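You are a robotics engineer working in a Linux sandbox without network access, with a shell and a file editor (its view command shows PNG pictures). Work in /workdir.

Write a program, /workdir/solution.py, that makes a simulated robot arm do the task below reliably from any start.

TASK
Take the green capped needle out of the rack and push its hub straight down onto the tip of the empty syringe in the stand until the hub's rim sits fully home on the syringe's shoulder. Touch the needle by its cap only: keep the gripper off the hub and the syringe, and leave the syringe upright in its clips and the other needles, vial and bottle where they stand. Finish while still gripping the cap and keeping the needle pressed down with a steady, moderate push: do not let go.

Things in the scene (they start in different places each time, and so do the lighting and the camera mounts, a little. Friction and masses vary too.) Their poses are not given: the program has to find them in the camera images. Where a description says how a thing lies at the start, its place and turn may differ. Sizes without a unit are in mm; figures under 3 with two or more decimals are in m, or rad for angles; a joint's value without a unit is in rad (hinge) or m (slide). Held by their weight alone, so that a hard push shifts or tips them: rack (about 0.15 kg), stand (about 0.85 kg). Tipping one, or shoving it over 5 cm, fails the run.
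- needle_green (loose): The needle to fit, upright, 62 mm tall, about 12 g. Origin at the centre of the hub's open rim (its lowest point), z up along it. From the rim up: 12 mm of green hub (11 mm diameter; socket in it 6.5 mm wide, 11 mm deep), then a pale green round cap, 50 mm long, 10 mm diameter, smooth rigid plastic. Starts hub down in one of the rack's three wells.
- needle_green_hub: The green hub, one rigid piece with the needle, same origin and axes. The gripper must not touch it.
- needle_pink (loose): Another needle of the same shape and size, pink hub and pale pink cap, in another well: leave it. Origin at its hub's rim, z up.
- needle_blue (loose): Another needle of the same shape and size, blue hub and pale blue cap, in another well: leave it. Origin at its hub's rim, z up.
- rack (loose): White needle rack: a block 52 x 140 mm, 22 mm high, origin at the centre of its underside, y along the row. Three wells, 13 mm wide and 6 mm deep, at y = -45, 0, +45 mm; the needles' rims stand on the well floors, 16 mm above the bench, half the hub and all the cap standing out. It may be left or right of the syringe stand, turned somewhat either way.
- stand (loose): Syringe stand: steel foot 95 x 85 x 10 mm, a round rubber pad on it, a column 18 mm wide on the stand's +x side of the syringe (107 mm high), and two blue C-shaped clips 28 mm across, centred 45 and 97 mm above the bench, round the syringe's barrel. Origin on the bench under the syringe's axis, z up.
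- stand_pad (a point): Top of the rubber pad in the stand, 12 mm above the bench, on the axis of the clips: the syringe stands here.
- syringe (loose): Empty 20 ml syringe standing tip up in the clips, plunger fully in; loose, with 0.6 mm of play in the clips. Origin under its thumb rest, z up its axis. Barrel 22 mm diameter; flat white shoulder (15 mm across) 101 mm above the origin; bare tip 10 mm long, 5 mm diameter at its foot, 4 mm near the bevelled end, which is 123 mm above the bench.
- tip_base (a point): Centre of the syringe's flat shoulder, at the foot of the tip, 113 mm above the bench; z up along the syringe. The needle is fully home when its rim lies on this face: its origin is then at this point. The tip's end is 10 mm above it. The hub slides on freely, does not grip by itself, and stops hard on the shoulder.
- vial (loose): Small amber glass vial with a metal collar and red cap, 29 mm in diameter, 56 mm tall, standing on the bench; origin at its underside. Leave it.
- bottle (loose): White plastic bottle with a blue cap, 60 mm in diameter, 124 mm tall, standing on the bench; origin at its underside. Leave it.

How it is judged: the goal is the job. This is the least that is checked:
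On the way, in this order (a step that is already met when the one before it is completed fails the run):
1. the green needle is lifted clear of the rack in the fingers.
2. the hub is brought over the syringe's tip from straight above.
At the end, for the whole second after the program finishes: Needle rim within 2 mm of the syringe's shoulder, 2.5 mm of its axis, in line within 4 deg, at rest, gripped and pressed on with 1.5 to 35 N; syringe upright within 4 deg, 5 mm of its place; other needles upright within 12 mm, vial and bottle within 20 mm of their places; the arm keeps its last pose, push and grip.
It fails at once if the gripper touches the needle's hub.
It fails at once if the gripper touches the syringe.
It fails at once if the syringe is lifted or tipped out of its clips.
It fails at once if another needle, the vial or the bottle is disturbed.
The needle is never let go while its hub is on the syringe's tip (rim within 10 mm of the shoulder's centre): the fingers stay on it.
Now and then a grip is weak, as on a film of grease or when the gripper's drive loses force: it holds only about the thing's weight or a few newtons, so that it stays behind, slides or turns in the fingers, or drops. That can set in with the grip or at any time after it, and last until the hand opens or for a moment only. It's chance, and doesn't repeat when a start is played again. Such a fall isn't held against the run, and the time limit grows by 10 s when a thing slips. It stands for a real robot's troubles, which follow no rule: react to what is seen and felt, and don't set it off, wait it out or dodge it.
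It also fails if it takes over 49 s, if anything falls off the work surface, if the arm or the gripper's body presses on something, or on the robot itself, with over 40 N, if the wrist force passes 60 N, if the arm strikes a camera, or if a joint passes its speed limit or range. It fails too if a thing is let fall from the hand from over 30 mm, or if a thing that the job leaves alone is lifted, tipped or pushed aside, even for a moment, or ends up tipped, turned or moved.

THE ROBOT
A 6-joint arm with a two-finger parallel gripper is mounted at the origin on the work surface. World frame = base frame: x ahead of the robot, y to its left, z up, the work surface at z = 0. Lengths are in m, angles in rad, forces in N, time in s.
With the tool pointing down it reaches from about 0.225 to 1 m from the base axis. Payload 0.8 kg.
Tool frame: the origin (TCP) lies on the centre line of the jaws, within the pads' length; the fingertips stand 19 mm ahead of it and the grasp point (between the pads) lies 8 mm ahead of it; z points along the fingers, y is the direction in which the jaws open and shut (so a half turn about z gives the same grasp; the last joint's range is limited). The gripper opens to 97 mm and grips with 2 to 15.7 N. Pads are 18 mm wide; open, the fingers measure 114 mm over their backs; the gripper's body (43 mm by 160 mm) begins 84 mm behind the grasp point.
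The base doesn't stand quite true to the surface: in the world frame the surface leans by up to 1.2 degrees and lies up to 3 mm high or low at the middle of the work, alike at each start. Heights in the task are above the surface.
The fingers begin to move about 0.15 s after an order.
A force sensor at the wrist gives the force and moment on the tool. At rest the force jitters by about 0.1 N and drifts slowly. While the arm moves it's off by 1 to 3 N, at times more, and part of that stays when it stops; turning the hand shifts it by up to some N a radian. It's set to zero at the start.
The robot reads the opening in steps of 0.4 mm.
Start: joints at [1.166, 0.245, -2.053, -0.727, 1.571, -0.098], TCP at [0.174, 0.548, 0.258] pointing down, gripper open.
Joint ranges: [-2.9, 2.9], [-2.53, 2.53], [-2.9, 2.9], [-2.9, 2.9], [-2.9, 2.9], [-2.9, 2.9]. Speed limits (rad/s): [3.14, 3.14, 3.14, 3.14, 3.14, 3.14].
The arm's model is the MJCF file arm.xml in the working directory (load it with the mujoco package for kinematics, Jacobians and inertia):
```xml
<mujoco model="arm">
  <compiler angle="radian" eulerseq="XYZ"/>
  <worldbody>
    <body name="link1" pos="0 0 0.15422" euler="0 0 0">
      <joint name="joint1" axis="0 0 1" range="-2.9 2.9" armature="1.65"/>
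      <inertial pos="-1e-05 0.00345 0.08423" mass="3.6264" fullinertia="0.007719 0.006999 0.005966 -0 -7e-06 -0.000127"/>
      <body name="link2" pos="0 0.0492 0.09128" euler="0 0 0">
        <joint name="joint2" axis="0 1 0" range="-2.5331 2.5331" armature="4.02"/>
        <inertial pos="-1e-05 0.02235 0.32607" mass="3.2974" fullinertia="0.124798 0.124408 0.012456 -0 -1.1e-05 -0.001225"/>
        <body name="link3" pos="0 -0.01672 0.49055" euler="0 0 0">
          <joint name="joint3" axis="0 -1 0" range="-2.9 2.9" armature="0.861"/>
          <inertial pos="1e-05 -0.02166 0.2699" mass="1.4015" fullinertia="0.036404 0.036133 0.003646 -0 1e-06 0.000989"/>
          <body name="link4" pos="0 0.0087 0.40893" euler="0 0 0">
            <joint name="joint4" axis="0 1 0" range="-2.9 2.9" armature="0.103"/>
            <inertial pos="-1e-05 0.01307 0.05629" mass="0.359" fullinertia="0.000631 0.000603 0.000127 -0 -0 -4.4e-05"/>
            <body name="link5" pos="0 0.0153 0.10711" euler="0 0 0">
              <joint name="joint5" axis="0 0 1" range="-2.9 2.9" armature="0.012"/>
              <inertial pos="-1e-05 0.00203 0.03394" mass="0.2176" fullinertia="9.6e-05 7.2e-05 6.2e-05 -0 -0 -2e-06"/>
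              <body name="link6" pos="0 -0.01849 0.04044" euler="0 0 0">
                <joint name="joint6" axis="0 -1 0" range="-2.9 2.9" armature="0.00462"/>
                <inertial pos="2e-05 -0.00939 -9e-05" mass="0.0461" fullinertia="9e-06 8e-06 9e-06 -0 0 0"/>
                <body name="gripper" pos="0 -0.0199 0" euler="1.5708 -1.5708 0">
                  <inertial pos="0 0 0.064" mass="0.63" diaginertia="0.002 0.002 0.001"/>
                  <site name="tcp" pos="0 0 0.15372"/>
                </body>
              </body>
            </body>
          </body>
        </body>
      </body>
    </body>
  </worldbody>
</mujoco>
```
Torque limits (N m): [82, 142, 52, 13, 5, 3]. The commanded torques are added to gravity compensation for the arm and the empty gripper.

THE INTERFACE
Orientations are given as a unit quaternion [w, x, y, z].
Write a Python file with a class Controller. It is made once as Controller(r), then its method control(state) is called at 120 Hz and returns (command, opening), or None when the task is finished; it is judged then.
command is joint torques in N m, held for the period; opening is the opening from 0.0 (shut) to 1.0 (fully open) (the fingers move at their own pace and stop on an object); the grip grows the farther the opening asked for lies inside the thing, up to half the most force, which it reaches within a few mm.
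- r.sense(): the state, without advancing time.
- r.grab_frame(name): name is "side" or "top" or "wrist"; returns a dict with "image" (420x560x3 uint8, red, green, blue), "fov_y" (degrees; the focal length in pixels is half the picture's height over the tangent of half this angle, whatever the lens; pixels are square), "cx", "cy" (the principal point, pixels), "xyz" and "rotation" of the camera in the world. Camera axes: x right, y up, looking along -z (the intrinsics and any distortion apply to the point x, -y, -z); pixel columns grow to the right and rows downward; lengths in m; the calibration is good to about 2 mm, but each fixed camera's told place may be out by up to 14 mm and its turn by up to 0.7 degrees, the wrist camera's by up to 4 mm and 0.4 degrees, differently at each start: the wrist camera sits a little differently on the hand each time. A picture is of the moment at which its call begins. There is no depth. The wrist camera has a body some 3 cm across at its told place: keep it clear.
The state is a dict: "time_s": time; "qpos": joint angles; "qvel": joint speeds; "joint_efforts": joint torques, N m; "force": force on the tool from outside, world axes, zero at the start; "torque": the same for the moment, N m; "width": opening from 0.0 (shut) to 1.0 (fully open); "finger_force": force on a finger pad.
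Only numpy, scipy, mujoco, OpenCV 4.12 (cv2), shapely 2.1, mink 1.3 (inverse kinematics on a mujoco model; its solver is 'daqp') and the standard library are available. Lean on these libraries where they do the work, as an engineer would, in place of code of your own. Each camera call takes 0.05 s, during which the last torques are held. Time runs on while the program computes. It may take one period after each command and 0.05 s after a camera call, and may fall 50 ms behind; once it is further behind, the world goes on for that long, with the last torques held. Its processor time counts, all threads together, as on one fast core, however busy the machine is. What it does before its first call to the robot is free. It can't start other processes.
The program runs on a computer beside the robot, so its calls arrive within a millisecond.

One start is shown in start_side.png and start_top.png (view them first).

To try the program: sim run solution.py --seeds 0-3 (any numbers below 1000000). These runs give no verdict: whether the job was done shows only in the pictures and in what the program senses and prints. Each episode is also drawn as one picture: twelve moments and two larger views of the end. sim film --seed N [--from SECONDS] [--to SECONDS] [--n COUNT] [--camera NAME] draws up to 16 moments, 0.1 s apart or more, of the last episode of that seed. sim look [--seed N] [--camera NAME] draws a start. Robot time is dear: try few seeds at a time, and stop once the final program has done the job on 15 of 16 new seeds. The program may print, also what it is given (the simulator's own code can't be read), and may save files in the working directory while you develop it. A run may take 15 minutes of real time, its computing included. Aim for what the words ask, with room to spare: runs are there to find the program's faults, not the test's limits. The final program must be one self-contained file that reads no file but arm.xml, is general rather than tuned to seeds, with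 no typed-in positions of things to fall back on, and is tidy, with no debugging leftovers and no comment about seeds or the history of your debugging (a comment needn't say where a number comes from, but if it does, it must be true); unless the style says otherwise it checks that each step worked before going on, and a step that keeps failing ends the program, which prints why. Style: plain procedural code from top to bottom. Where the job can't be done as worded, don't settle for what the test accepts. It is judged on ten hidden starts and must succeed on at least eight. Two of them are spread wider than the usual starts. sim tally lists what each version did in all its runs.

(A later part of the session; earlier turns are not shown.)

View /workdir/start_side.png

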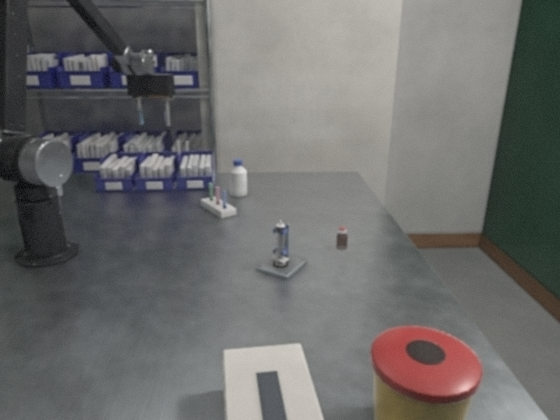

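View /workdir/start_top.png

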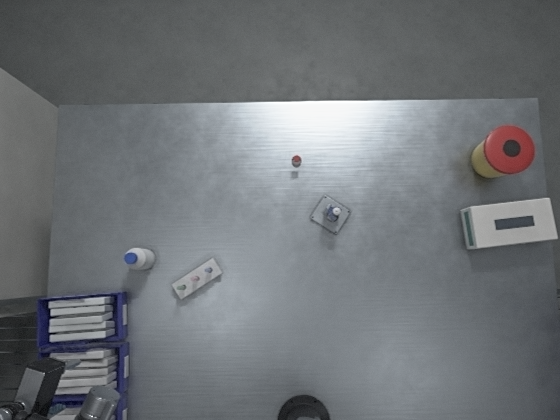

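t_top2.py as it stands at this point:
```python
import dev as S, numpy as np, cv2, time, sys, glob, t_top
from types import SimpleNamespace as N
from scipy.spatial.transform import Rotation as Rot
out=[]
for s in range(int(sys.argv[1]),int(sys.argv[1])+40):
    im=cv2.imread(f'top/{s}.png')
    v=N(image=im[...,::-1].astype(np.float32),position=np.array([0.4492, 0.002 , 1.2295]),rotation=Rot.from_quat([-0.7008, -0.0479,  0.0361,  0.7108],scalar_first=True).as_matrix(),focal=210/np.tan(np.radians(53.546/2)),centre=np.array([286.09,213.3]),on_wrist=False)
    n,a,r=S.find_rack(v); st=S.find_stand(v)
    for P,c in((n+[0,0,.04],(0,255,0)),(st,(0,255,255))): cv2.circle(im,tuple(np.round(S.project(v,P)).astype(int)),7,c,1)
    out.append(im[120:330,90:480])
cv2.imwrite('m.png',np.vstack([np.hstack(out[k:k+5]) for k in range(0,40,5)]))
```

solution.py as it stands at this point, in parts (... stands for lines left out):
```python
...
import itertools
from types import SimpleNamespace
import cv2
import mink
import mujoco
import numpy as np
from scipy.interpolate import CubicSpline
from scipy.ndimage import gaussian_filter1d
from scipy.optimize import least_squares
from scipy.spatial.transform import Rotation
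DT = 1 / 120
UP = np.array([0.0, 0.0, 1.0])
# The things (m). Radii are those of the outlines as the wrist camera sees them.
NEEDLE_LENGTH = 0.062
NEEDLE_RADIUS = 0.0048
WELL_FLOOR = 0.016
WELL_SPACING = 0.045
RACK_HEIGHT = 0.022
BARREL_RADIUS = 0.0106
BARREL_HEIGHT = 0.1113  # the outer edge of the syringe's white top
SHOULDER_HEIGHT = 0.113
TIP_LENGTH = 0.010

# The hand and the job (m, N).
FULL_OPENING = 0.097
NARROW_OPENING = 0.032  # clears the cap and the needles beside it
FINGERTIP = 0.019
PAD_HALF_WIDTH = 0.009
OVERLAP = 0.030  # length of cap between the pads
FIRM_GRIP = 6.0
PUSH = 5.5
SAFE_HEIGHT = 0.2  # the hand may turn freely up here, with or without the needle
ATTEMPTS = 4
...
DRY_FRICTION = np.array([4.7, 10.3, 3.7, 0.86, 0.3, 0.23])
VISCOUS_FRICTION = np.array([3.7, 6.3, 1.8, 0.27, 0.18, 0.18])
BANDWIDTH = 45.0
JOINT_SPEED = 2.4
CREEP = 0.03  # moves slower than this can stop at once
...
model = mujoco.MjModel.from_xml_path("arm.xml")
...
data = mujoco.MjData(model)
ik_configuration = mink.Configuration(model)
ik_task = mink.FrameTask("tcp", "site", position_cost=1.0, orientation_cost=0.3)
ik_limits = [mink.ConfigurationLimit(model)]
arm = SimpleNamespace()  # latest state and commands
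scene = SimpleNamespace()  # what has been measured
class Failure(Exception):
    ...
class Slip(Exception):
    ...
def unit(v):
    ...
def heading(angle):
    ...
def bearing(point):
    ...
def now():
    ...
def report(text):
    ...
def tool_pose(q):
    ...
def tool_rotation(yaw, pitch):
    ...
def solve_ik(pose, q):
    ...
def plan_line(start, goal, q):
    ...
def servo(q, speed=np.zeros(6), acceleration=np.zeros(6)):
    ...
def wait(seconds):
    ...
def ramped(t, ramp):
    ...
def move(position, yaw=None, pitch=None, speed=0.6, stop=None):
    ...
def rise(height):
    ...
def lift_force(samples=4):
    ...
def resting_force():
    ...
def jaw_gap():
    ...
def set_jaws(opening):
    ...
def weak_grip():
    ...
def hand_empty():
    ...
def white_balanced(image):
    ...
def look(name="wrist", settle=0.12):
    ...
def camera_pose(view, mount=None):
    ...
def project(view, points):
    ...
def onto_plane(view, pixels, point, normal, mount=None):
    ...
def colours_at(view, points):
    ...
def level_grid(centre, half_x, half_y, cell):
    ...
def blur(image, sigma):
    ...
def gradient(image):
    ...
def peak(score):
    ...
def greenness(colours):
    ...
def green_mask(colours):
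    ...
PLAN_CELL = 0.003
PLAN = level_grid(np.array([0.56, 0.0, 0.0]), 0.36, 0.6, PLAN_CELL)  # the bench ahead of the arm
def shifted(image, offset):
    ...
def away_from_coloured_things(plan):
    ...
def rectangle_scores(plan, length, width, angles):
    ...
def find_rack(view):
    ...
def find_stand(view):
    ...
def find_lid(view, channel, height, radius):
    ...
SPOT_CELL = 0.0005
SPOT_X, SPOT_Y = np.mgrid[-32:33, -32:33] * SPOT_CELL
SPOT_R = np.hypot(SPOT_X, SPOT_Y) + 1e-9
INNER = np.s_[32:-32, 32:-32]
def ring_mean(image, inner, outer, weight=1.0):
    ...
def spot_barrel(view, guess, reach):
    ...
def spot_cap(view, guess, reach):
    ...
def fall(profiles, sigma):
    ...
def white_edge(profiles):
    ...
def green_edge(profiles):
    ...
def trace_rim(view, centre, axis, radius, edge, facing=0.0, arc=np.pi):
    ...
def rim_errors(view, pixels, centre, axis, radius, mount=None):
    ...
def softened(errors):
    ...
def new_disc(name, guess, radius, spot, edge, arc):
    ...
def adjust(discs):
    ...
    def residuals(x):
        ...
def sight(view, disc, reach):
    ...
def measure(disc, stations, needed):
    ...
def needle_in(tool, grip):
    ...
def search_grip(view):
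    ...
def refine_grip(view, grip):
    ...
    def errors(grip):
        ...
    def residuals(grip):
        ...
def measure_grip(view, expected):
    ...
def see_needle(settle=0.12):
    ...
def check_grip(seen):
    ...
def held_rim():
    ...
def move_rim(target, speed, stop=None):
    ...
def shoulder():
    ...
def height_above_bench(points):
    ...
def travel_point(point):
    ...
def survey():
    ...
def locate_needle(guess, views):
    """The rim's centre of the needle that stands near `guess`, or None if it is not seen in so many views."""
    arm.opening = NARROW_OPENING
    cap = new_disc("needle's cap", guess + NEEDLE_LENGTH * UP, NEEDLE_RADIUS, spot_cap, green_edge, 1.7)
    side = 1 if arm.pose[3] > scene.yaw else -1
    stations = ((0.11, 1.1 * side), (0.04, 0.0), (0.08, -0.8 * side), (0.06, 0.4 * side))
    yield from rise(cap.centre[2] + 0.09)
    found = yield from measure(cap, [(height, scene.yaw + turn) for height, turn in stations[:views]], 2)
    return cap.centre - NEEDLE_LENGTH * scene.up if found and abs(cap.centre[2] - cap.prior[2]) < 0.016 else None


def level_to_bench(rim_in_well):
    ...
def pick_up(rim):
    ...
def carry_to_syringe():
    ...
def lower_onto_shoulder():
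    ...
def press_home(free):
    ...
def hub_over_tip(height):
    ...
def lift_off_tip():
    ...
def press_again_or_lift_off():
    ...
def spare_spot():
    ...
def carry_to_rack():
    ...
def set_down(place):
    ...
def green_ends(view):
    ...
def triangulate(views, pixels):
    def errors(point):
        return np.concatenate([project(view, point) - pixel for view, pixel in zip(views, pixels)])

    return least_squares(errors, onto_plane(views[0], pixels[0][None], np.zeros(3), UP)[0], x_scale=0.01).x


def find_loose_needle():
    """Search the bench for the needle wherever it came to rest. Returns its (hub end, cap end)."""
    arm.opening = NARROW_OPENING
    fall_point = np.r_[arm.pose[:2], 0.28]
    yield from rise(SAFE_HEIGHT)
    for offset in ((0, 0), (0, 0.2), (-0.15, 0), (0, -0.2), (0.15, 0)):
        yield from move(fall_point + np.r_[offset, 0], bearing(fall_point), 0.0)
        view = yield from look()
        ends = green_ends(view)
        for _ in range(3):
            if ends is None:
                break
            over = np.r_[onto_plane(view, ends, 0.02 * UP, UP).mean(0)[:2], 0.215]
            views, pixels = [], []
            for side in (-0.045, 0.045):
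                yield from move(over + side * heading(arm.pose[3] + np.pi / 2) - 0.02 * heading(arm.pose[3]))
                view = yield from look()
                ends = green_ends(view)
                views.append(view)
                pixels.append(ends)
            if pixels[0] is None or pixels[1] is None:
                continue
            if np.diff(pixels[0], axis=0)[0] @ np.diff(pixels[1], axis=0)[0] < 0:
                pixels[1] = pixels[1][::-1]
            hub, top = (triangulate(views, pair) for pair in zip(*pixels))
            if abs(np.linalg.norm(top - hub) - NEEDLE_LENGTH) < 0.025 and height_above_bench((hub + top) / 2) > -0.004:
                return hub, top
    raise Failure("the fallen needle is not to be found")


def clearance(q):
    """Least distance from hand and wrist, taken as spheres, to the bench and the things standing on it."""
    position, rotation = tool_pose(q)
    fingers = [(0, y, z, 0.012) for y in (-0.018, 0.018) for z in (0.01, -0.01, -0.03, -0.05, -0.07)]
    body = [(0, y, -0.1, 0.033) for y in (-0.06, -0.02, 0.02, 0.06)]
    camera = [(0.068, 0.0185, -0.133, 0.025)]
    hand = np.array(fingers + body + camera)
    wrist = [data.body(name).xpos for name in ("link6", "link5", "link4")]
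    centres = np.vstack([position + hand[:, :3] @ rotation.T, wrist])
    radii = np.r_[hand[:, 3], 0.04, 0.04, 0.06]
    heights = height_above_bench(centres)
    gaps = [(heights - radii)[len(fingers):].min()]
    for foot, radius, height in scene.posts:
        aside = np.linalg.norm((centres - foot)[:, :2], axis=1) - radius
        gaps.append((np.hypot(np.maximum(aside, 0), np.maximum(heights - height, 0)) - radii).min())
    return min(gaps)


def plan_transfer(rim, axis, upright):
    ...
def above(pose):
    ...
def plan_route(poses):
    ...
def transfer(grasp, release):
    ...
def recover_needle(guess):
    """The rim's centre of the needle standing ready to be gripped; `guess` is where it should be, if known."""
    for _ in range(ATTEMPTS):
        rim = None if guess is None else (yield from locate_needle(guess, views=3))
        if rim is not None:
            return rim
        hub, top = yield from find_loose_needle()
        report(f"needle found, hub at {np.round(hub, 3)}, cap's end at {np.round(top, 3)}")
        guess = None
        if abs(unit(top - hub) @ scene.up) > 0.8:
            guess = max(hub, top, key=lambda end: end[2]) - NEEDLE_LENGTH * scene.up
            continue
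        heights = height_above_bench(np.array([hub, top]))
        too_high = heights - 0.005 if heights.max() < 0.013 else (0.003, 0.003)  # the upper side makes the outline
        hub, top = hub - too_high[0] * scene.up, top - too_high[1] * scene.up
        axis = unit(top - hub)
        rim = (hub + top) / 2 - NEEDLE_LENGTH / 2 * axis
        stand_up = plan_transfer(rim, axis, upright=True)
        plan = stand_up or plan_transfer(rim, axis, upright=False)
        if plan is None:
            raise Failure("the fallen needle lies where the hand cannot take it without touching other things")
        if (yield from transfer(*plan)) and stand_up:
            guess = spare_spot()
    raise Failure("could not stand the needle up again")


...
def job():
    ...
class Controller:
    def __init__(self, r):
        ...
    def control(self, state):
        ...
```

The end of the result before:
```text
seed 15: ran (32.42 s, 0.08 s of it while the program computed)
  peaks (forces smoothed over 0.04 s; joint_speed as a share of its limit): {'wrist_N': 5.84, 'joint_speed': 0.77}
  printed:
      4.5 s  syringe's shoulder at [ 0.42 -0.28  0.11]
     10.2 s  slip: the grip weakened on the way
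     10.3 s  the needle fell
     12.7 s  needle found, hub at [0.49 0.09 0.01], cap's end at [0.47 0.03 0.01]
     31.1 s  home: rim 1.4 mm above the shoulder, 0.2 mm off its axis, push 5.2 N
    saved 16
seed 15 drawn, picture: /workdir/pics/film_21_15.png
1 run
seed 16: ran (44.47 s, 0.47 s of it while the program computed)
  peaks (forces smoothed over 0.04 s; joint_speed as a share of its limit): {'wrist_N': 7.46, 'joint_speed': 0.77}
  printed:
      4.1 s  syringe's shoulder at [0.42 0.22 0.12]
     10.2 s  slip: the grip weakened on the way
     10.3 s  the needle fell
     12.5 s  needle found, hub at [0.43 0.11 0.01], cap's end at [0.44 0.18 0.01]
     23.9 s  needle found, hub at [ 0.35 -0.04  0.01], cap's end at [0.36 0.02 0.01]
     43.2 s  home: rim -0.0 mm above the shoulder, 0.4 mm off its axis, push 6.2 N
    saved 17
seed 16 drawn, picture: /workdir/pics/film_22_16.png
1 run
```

```bash
cd /workdir; python - <<'E'
import solution as S,numpy as np,pickle,cv2
np.set_printoptions(precision=2,suppress=True,linewidth=220)
I=[]
for n in (15,16,17,9):
  FR,L,sc=pickle.load(open(f'd/run{n}.pkl','rb')); S.scene.mount=sc['mount']; S.scene.up=sc['up']
  print(n,sc['barrel']*1e3,sc['mount']*1e3,sc['well']*1e3)
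  for f in FR[-3:]:
    f.image=S.white_balanced(f.image); s,g=S.refine_grip(f,np.zeros(4)); print('  ',round(f.t,1),round(s,2),g*1e3,(S.needle_in(f.tool,g)[0]-sc['barrel'])*1e3,f.mount*1e3)
  I.append(cv2.resize(f.image[225:365,185:280,::-1]*1.3,None,fx=5,fy=5,interpolation=cv2.INTER_CUBIC).clip(0,255).astype(np.uint8))
  if n==16:
    for l in L[-170:-70:6]: print(round(l[0],2),l[1:4]*1e3,l[7:10])
cv2.imwrite('m.png',np.hstack(I))
E
```

View /workdir/m.png

```text
15 [505.94  88.68 113.26] [-1.05  1.94  0.25  2.44 -1.57 -0.4 ] [ 530.99 -304.68   11.53]
   12.6 0.61 [-0.04  0.08 -0.5  -3.29] [  24.94 -393.59  -89.77] [-1.05  1.94  0.25  2.44 -1.57 -0.4 ]
   15.2 0.67 [-0.06  0.09 -0.43 -5.26] [ 0.04 -0.45 17.68] [-1.05  1.94  0.25  2.44 -1.57 -0.4 ]
   17.1 0.78 [-0.06  0.09 -0.41 -7.7 ] [ 0.28 -0.05  2.83] [-1.05  1.94  0.25  2.44 -1.57 -0.4 ]
16 [ 424.8  -276.49  107.08] [ 3.48 -0.11 -0.32  6.62 -2.39 -1.92] [520.32 232.18  20.71]
   26.0 0.61 [-0.02  0.05 -0.28 -4.25] [110.67 500.42 -67.26] [ 3.48 -0.11 -0.32  6.62 -2.39 -1.92]
   28.9 0.61 [-0.07  0.07 -0.31 -3.18] [ 0.01 -0.33 17.79] [ 3.48 -0.11 -0.32  6.62 -2.39 -1.92]
   30.7 0.61 [-0.05  0.06 -0.39 -7.7 ] [ 0.21 -0.13  3.1 ] [ 3.48 -0.11 -0.32  6.62 -2.39 -1.92]
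29.66 [ 424.76 -277.54  169.2 ] [-0.01 -1.41  0.42]
29.71 [ 424.73 -277.53  168.45] [ 0.2  -1.64  0.43]
29.76 [ 424.71 -277.51  167.72] [-0.09 -1.4   0.19]
29.81 [ 424.73 -277.47  166.94] [ 0.03 -1.06  0.48]
29.86 [ 424.76 -277.47  166.22] [ 0.26 -1.13  0.67]
29.91 [ 424.75 -277.47  165.52] [ 0.27 -1.13  0.56]
29.96 [ 424.74 -277.42  164.66] [-0.45 -0.77  0.38]
30.01 [ 424.74 -277.38  163.94] [ 0.39 -0.64  0.75]
30.06 [ 424.74 -277.4   163.18] [ 0.36 -0.93  0.41]
30.11 [ 424.76 -277.43  162.48] [ 0.09 -1.15  0.78]
30.16 [ 424.75 -277.38  161.72] [ 0.17 -1.13  0.51]
30.21 [ 424.77 -277.38  161.47] [-0.03 -1.02  0.36]
30.26 [ 424.77 -277.38  161.48] [-0.02 -0.87  0.59]
30.31 [ 424.78 -277.4   161.33] [ 0.11 -0.73  0.29]
30.36 [ 424.78 -277.39  161.16] [ 0.1  -1.    0.53]
30.41 [ 424.74 -277.35  160.96] [-0.12 -0.84  0.33]
30.46 [ 424.82 -277.44  160.86] [ 0.15 -0.99  2.17]
17 [420.49 220.39 117.76] [ 0.72  2.14 -0.07  4.15  1.09 -0.61] [ 500.88 -207.19   14.34]
   37.9 0.67 [-0.04  0.08  0.03  0.69] [  97.15 -427.3   -86.11] [ 0.72  2.14 -0.07  4.15  1.09 -0.61]
   40.6 0.67 [ 0.02  0.02 -0.07  2.6 ] [ 0.29 -0.25 17.86] [ 0.72  2.14 -0.07  4.15  1.09 -0.61]
   42.8 0.61 [ 0.01  0.04 -0.12  0.27] [ 0.36 -0.08  1.67] [ 0.72  2.14 -0.07  4.15  1.09 -0.61]
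9 [ 592.5  -205.41  107.13] [ 1.57  1.34  0.3   4.35 -4.46 -0.82] [525.54 230.5   20.51]
   8.6 0.67 [ 0.02 -0.03  0.4  -6.47] [-67.43 435.76 -75.16] [ 1.57  1.34  0.3   4.35 -4.46 -0.82]
   11.3 0.61 [ 0.01  0.    0.43 -6.  ] [ 0.16 -0.49 17.64] [ 1.57  1.34  0.3   4.35 -4.46 -0.82]
   13.5 0.67 [ 0.02 -0.01  0.42 -6.66] [ 0.32 -0.08  1.34] [ 1.57  1.34  0.3   4.35 -4.46 -0.82]
```

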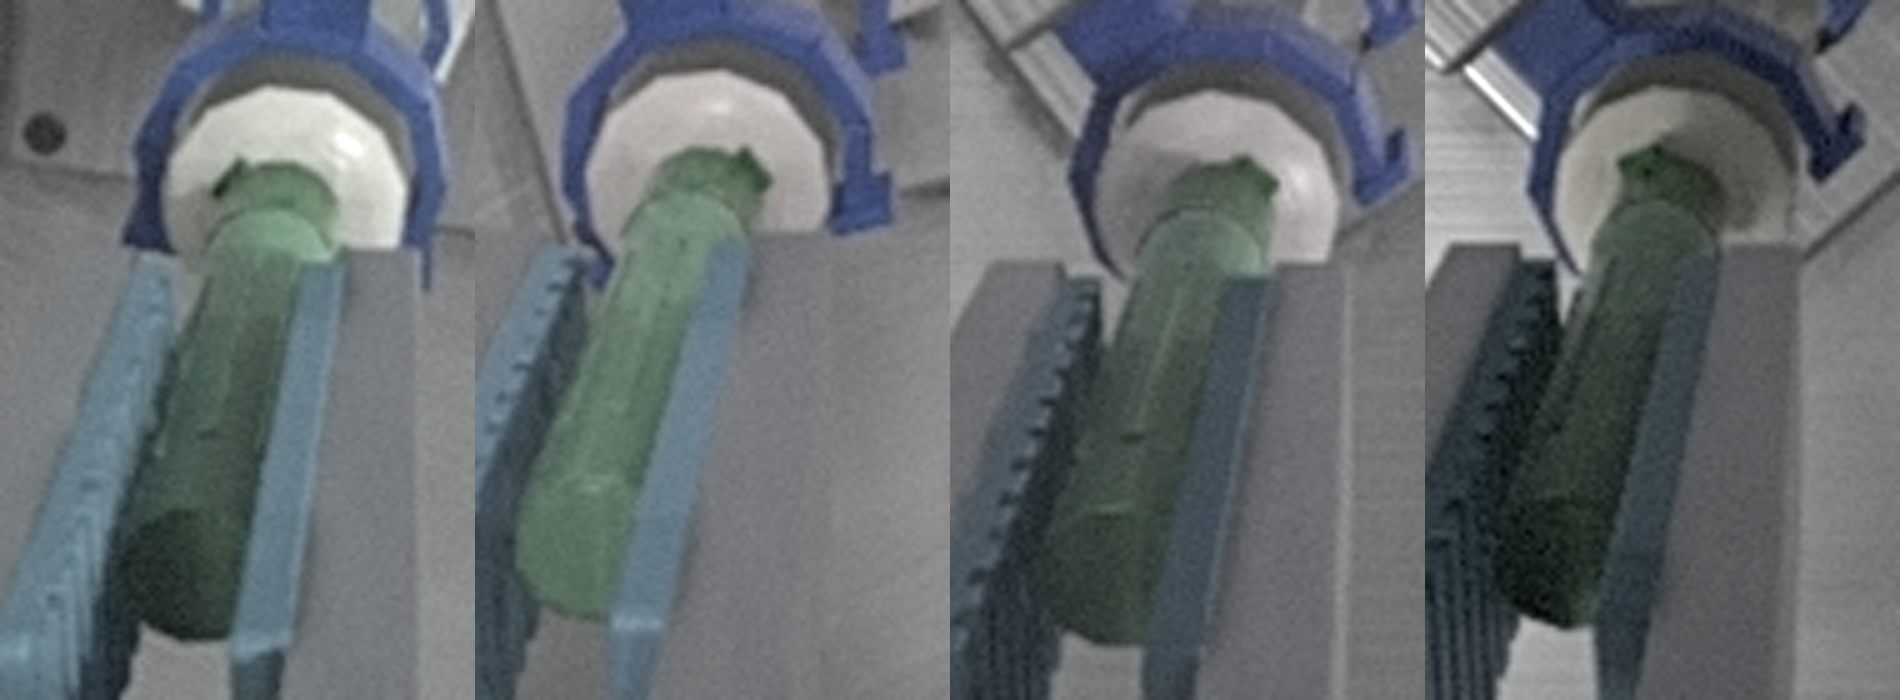

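```bash
cd /workdir; cat > t_seat.py <<'E'
import numpy as np,pickle,sys
np.set_printoptions(precision=2,suppress=True,linewidth=220)
A=[];y=[];names=[]
for n in map(int,sys.argv[1:]):
  FR,L,sc=pickle.load(open(f'd/run{n}.pkl','rb'))
  k=np.where((L[1:,11]>5)&(L[:-1,11]<=5))[0]; g=L[k[-1],1:4]; e=L[-1,1:4]
  if n<5: e=L[np.argmax((L[:,9]>4)&(L[:,0]>12)),1:4]
  onrack=np.linalg.norm((g-sc.get('well',g))[:2])>.008
  A.append(np.r_[(e-g)[:2],1]); y.append(e[2]-g[2]+.006*onrack); print(n,[L[i,1:4]*1e3 for i in k],onrack)
A=np.array(A);y=np.array(y); x=np.linalg.lstsq(A,y,rcond=None)[0]; print(x*1e3,(y-A@x)*1e3)
E
python t_seat.py 1 2 3 4 5 6 7 8 9 10 11 14 15 16 17
```

```text
1 [array([ 497.03, -304.76,   62.19])] False
2 [array([ 572.51, -270.1 ,   62.69])] False
3 [array([580.69, 175.9 ,  73.13])] False
4 [array([617.1 , 164.93,  84.34]), array([ 567.95, -277.98,  173.7 ])] False
5 [array([ 664.22, -140.06,   63.96])] False
6 [array([ 409.76, -208.13,   61.69])] False
7 [array([493.36, 274.36,  74.65])] False
8 [array([317.67, 366.29,  74.65])] False
9 [array([525.71, 229.68,  71.59])] False
10 [array([ 507.02, -120.83,   65.79])] False
11 [array([647.78,  73.92,  67.67]), array([657.61,  61.09,  73.23]), array([658.16,  59.98,  73.9 ])] True
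14 [array([ 454.21, -162.13,   64.97]), array([431.56, 204.05,  26.71]), array([342.95,  55.27,  24.82]), array([ 469.65, -168.31,   71.03])] True
15 [array([ 531.11, -305.66,   62.57]), array([ 530.97, -305.79,   74.42]), array([ 531.31, -305.6 ,   62.24])] False
16 [array([520.18, 231.4 ,  71.78]), array([478.12,  44.29,  23.58]), array([535.82, 223.16,  78.76])] True
17 [array([ 501.21, -208.12,   65.4 ]), array([441.29, 157.65,  30.1 ]), array([362.03,  11.36,  21.75]), array([361.99,  11.33,  22.33]), array([ 517.98, -207.81,   70.88])] True
[ 8.11 22.29 89.98] [  4.29   6.08   6.34 -90.12   6.24   4.07   7.18   4.75   7.49   5.75   9.53   5.72   5.89  10.1    6.7 ]
```

```bash
cd /workdir; python t_seat.py 1 2 3 5 6 7 8 9 10 11 14 15 16 17 | tail -1
```

```text
[-5.24 18.88 96.86] [-0.06 -0.07 -0.15 -0.01  0.05  0.02  0.05  0.02  0.06 -0.01  0.04  0.03  0.04 -0.02]
```

```bash
cd /workdir; python - <<'E'
s=open('solution.py').read()
def rep(a,b):
    global s
    assert a in s,a
    s=s.replace(a,b)
rep("BARREL_HEIGHT = 0.1113 ","BARREL_HEIGHT = 0.111 ")
rep("side = 1 if arm.pose[3] > scene.yaw else -1","side = 1 if bearing(guess) > scene.yaw else -1  # turn towards the middle of the last joint's range")
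rep("((0.11, 1.1 * side), (0.04, 0.0), (0.08, -0.8 * side), (0.06, 0.4 * side))","((0.11, 1.5 * side), (0.04, 0.0), (0.06, 0.8 * side), (0.08, -0.4 * side))")
a=s.index('def find_loose_needle'); b=s.index('def clearance')
s=s[:a]+'''def needle_from_ends(views, ends):
    """(hub end, cap end) from the green patch's ends in two views, or None if they make no needle."""
    if ends[0] is None or ends[1] is None:
        return None
    middle = triangulate(views, [pair.mean(0) for pair in ends])
    spans = [np.diff(onto_plane(view, pair, middle, UP), axis=0)[0] for view, pair in zip(views, ends)]
    if height_above_bench(middle) > 0.02 and np.linalg.norm(spans, axis=1).max() < 0.045:  # seen end on
        return middle - NEEDLE_LENGTH / 2 * scene.up, middle + NEEDLE_LENGTH / 2 * scene.up
    second = ends[1] if spans[0] @ spans[1] > 0 else ends[1][::-1]
    points = np.array([triangulate(views, pair) for pair in zip(ends[0], second)])
    heights = height_above_bench(points)
    if abs(np.linalg.norm(points[1] - points[0]) - NEEDLE_LENGTH) > 0.012 or heights.min() < -0.004:
        return None
    too_high = heights - 0.005 if heights.max() < 0.013 else (0.003, 0.003)  # the upper side makes the outline
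    return points - np.outer(too_high, scene.up)


def find_loose_needle():
    """Search the bench for the needle wherever it came to rest. Returns its (hub end, cap end)."""
    arm.opening = NARROW_OPENING
    fall_point = np.r_[arm.pose[:2], 0.28]
    yaw = bearing(fall_point)
    yield from rise(SAFE_HEIGHT)
    for offset in ((0, 0), (0, 0.2), (0.15, 0), (0, -0.2), (-0.1, 0)):
        yield from move(fall_point + np.r_[offset, 0], yaw, 0.0)
        view = yield from look()
        last = green_ends(view)
        for turn in (0.0, 0.8, -0.8):
            if last is None:
                break
            over = np.r_[onto_plane(view, last, 0.03 * UP, UP).mean(0)[:2], 0.215] - 0.02 * heading(yaw + turn)
            views, ends = [], []
            for side in (-0.045, 0.045):
                yield from move(over + side * heading(yaw + turn + np.pi / 2), yaw + turn)
                view = yield from look()
                last = green_ends(view)
                views.append(view)
                ends.append(last)
            needle = needle_from_ends(views, ends)
            if needle is not None:
                return needle
    raise Failure("the fallen needle is not to be found")


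'''+s[b:]
a=s.index('        guess = None\n        if abs(unit'); b=s.index('        stand_up = plan')
s=s[:a]+'''        axis, guess = unit(top - hub), None
        rim = (hub + top) / 2 - NEEDLE_LENGTH / 2 * axis
        if axis @ scene.up > 0.8:
            guess = top - NEEDLE_LENGTH * scene.up
            continue
'''+s[b:]
open('solution.py','w').write(s)
E
(cat solution.py tail.py; cat <<'E'
_pu=pick_up; _n=[0]
def pick_up(rim):
    if not _n[0]:
        _n[0]=1; print('true',rim); rim=yield from recover_needle(None); print('again',rim*1e3)
    return (yield from _pu(rim))
_ph=press_home
def press_home(free):
    yield from _ph(free)
    g=servo(arm.q); out=next(g); F=[]
    for i in range(150):
        st=yield out; F.append(st['force'][2]-free)
    print('held torque',np.reshape(F,(10,15)).mean(1))
E
) > devs.py; sim run devs.py --seeds 21 &
for s in $(seq 40 119); do p=$(sim look --seed $s --camera top | awk '{print $2}'); mv $p top/$s.png; done; wait
sed -i 's/import dev as S/import solution as S/; s/image=im\[...,::-1\].astype(np.float32)/image=S.white_balanced(im[...,::-1])/; s/n,a,r=S.find_rack/r,a,n=S.find_rack/; s/(st,(0,255,255)))/(st,(0,255,255)),(S.find_lid(v,2,.124,.015)+[0,0,.124],(255,255,0)),(S.find_lid(v,0,.056,.01)+[0,0,.056],(255,0,255)))/' t_top2.py; python t_top2.py 40; cp m.png m2.png; python t_top2.py 80
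```

View /workdir/m2.png

View /workdir/m.png

```text
seed 21: ran (29.2 s, 0.34 s of it while the program computed)
  peaks (forces smoothed over 0.04 s; joint_speed as a share of its limit): {'wrist_N': 5.55, 'joint_speed': 0.77}
  printed:
      4.4 s  syringe's shoulder at [ 0.53 -0.15  0.11]
    true [0.67 0.1  0.02]
     10.2 s  needle found, hub at [0.66 0.1  0.02], cap's end at [0.66 0.1  0.09]
    again [664.96  98.08  17.84]
     14.6 s  slip: the grip weakened on the way
     26.6 s  home: rim -0.1 mm above the shoulder, 0.3 mm off its axis, push 5.1 N
    held torque [5.   5.03 5.01 5.   5.08 5.08 5.06 5.04 5.04 5.06]
    saved 18
seed 21 drawn, picture: /workdir/pics/film_23_21.png
1 run
```

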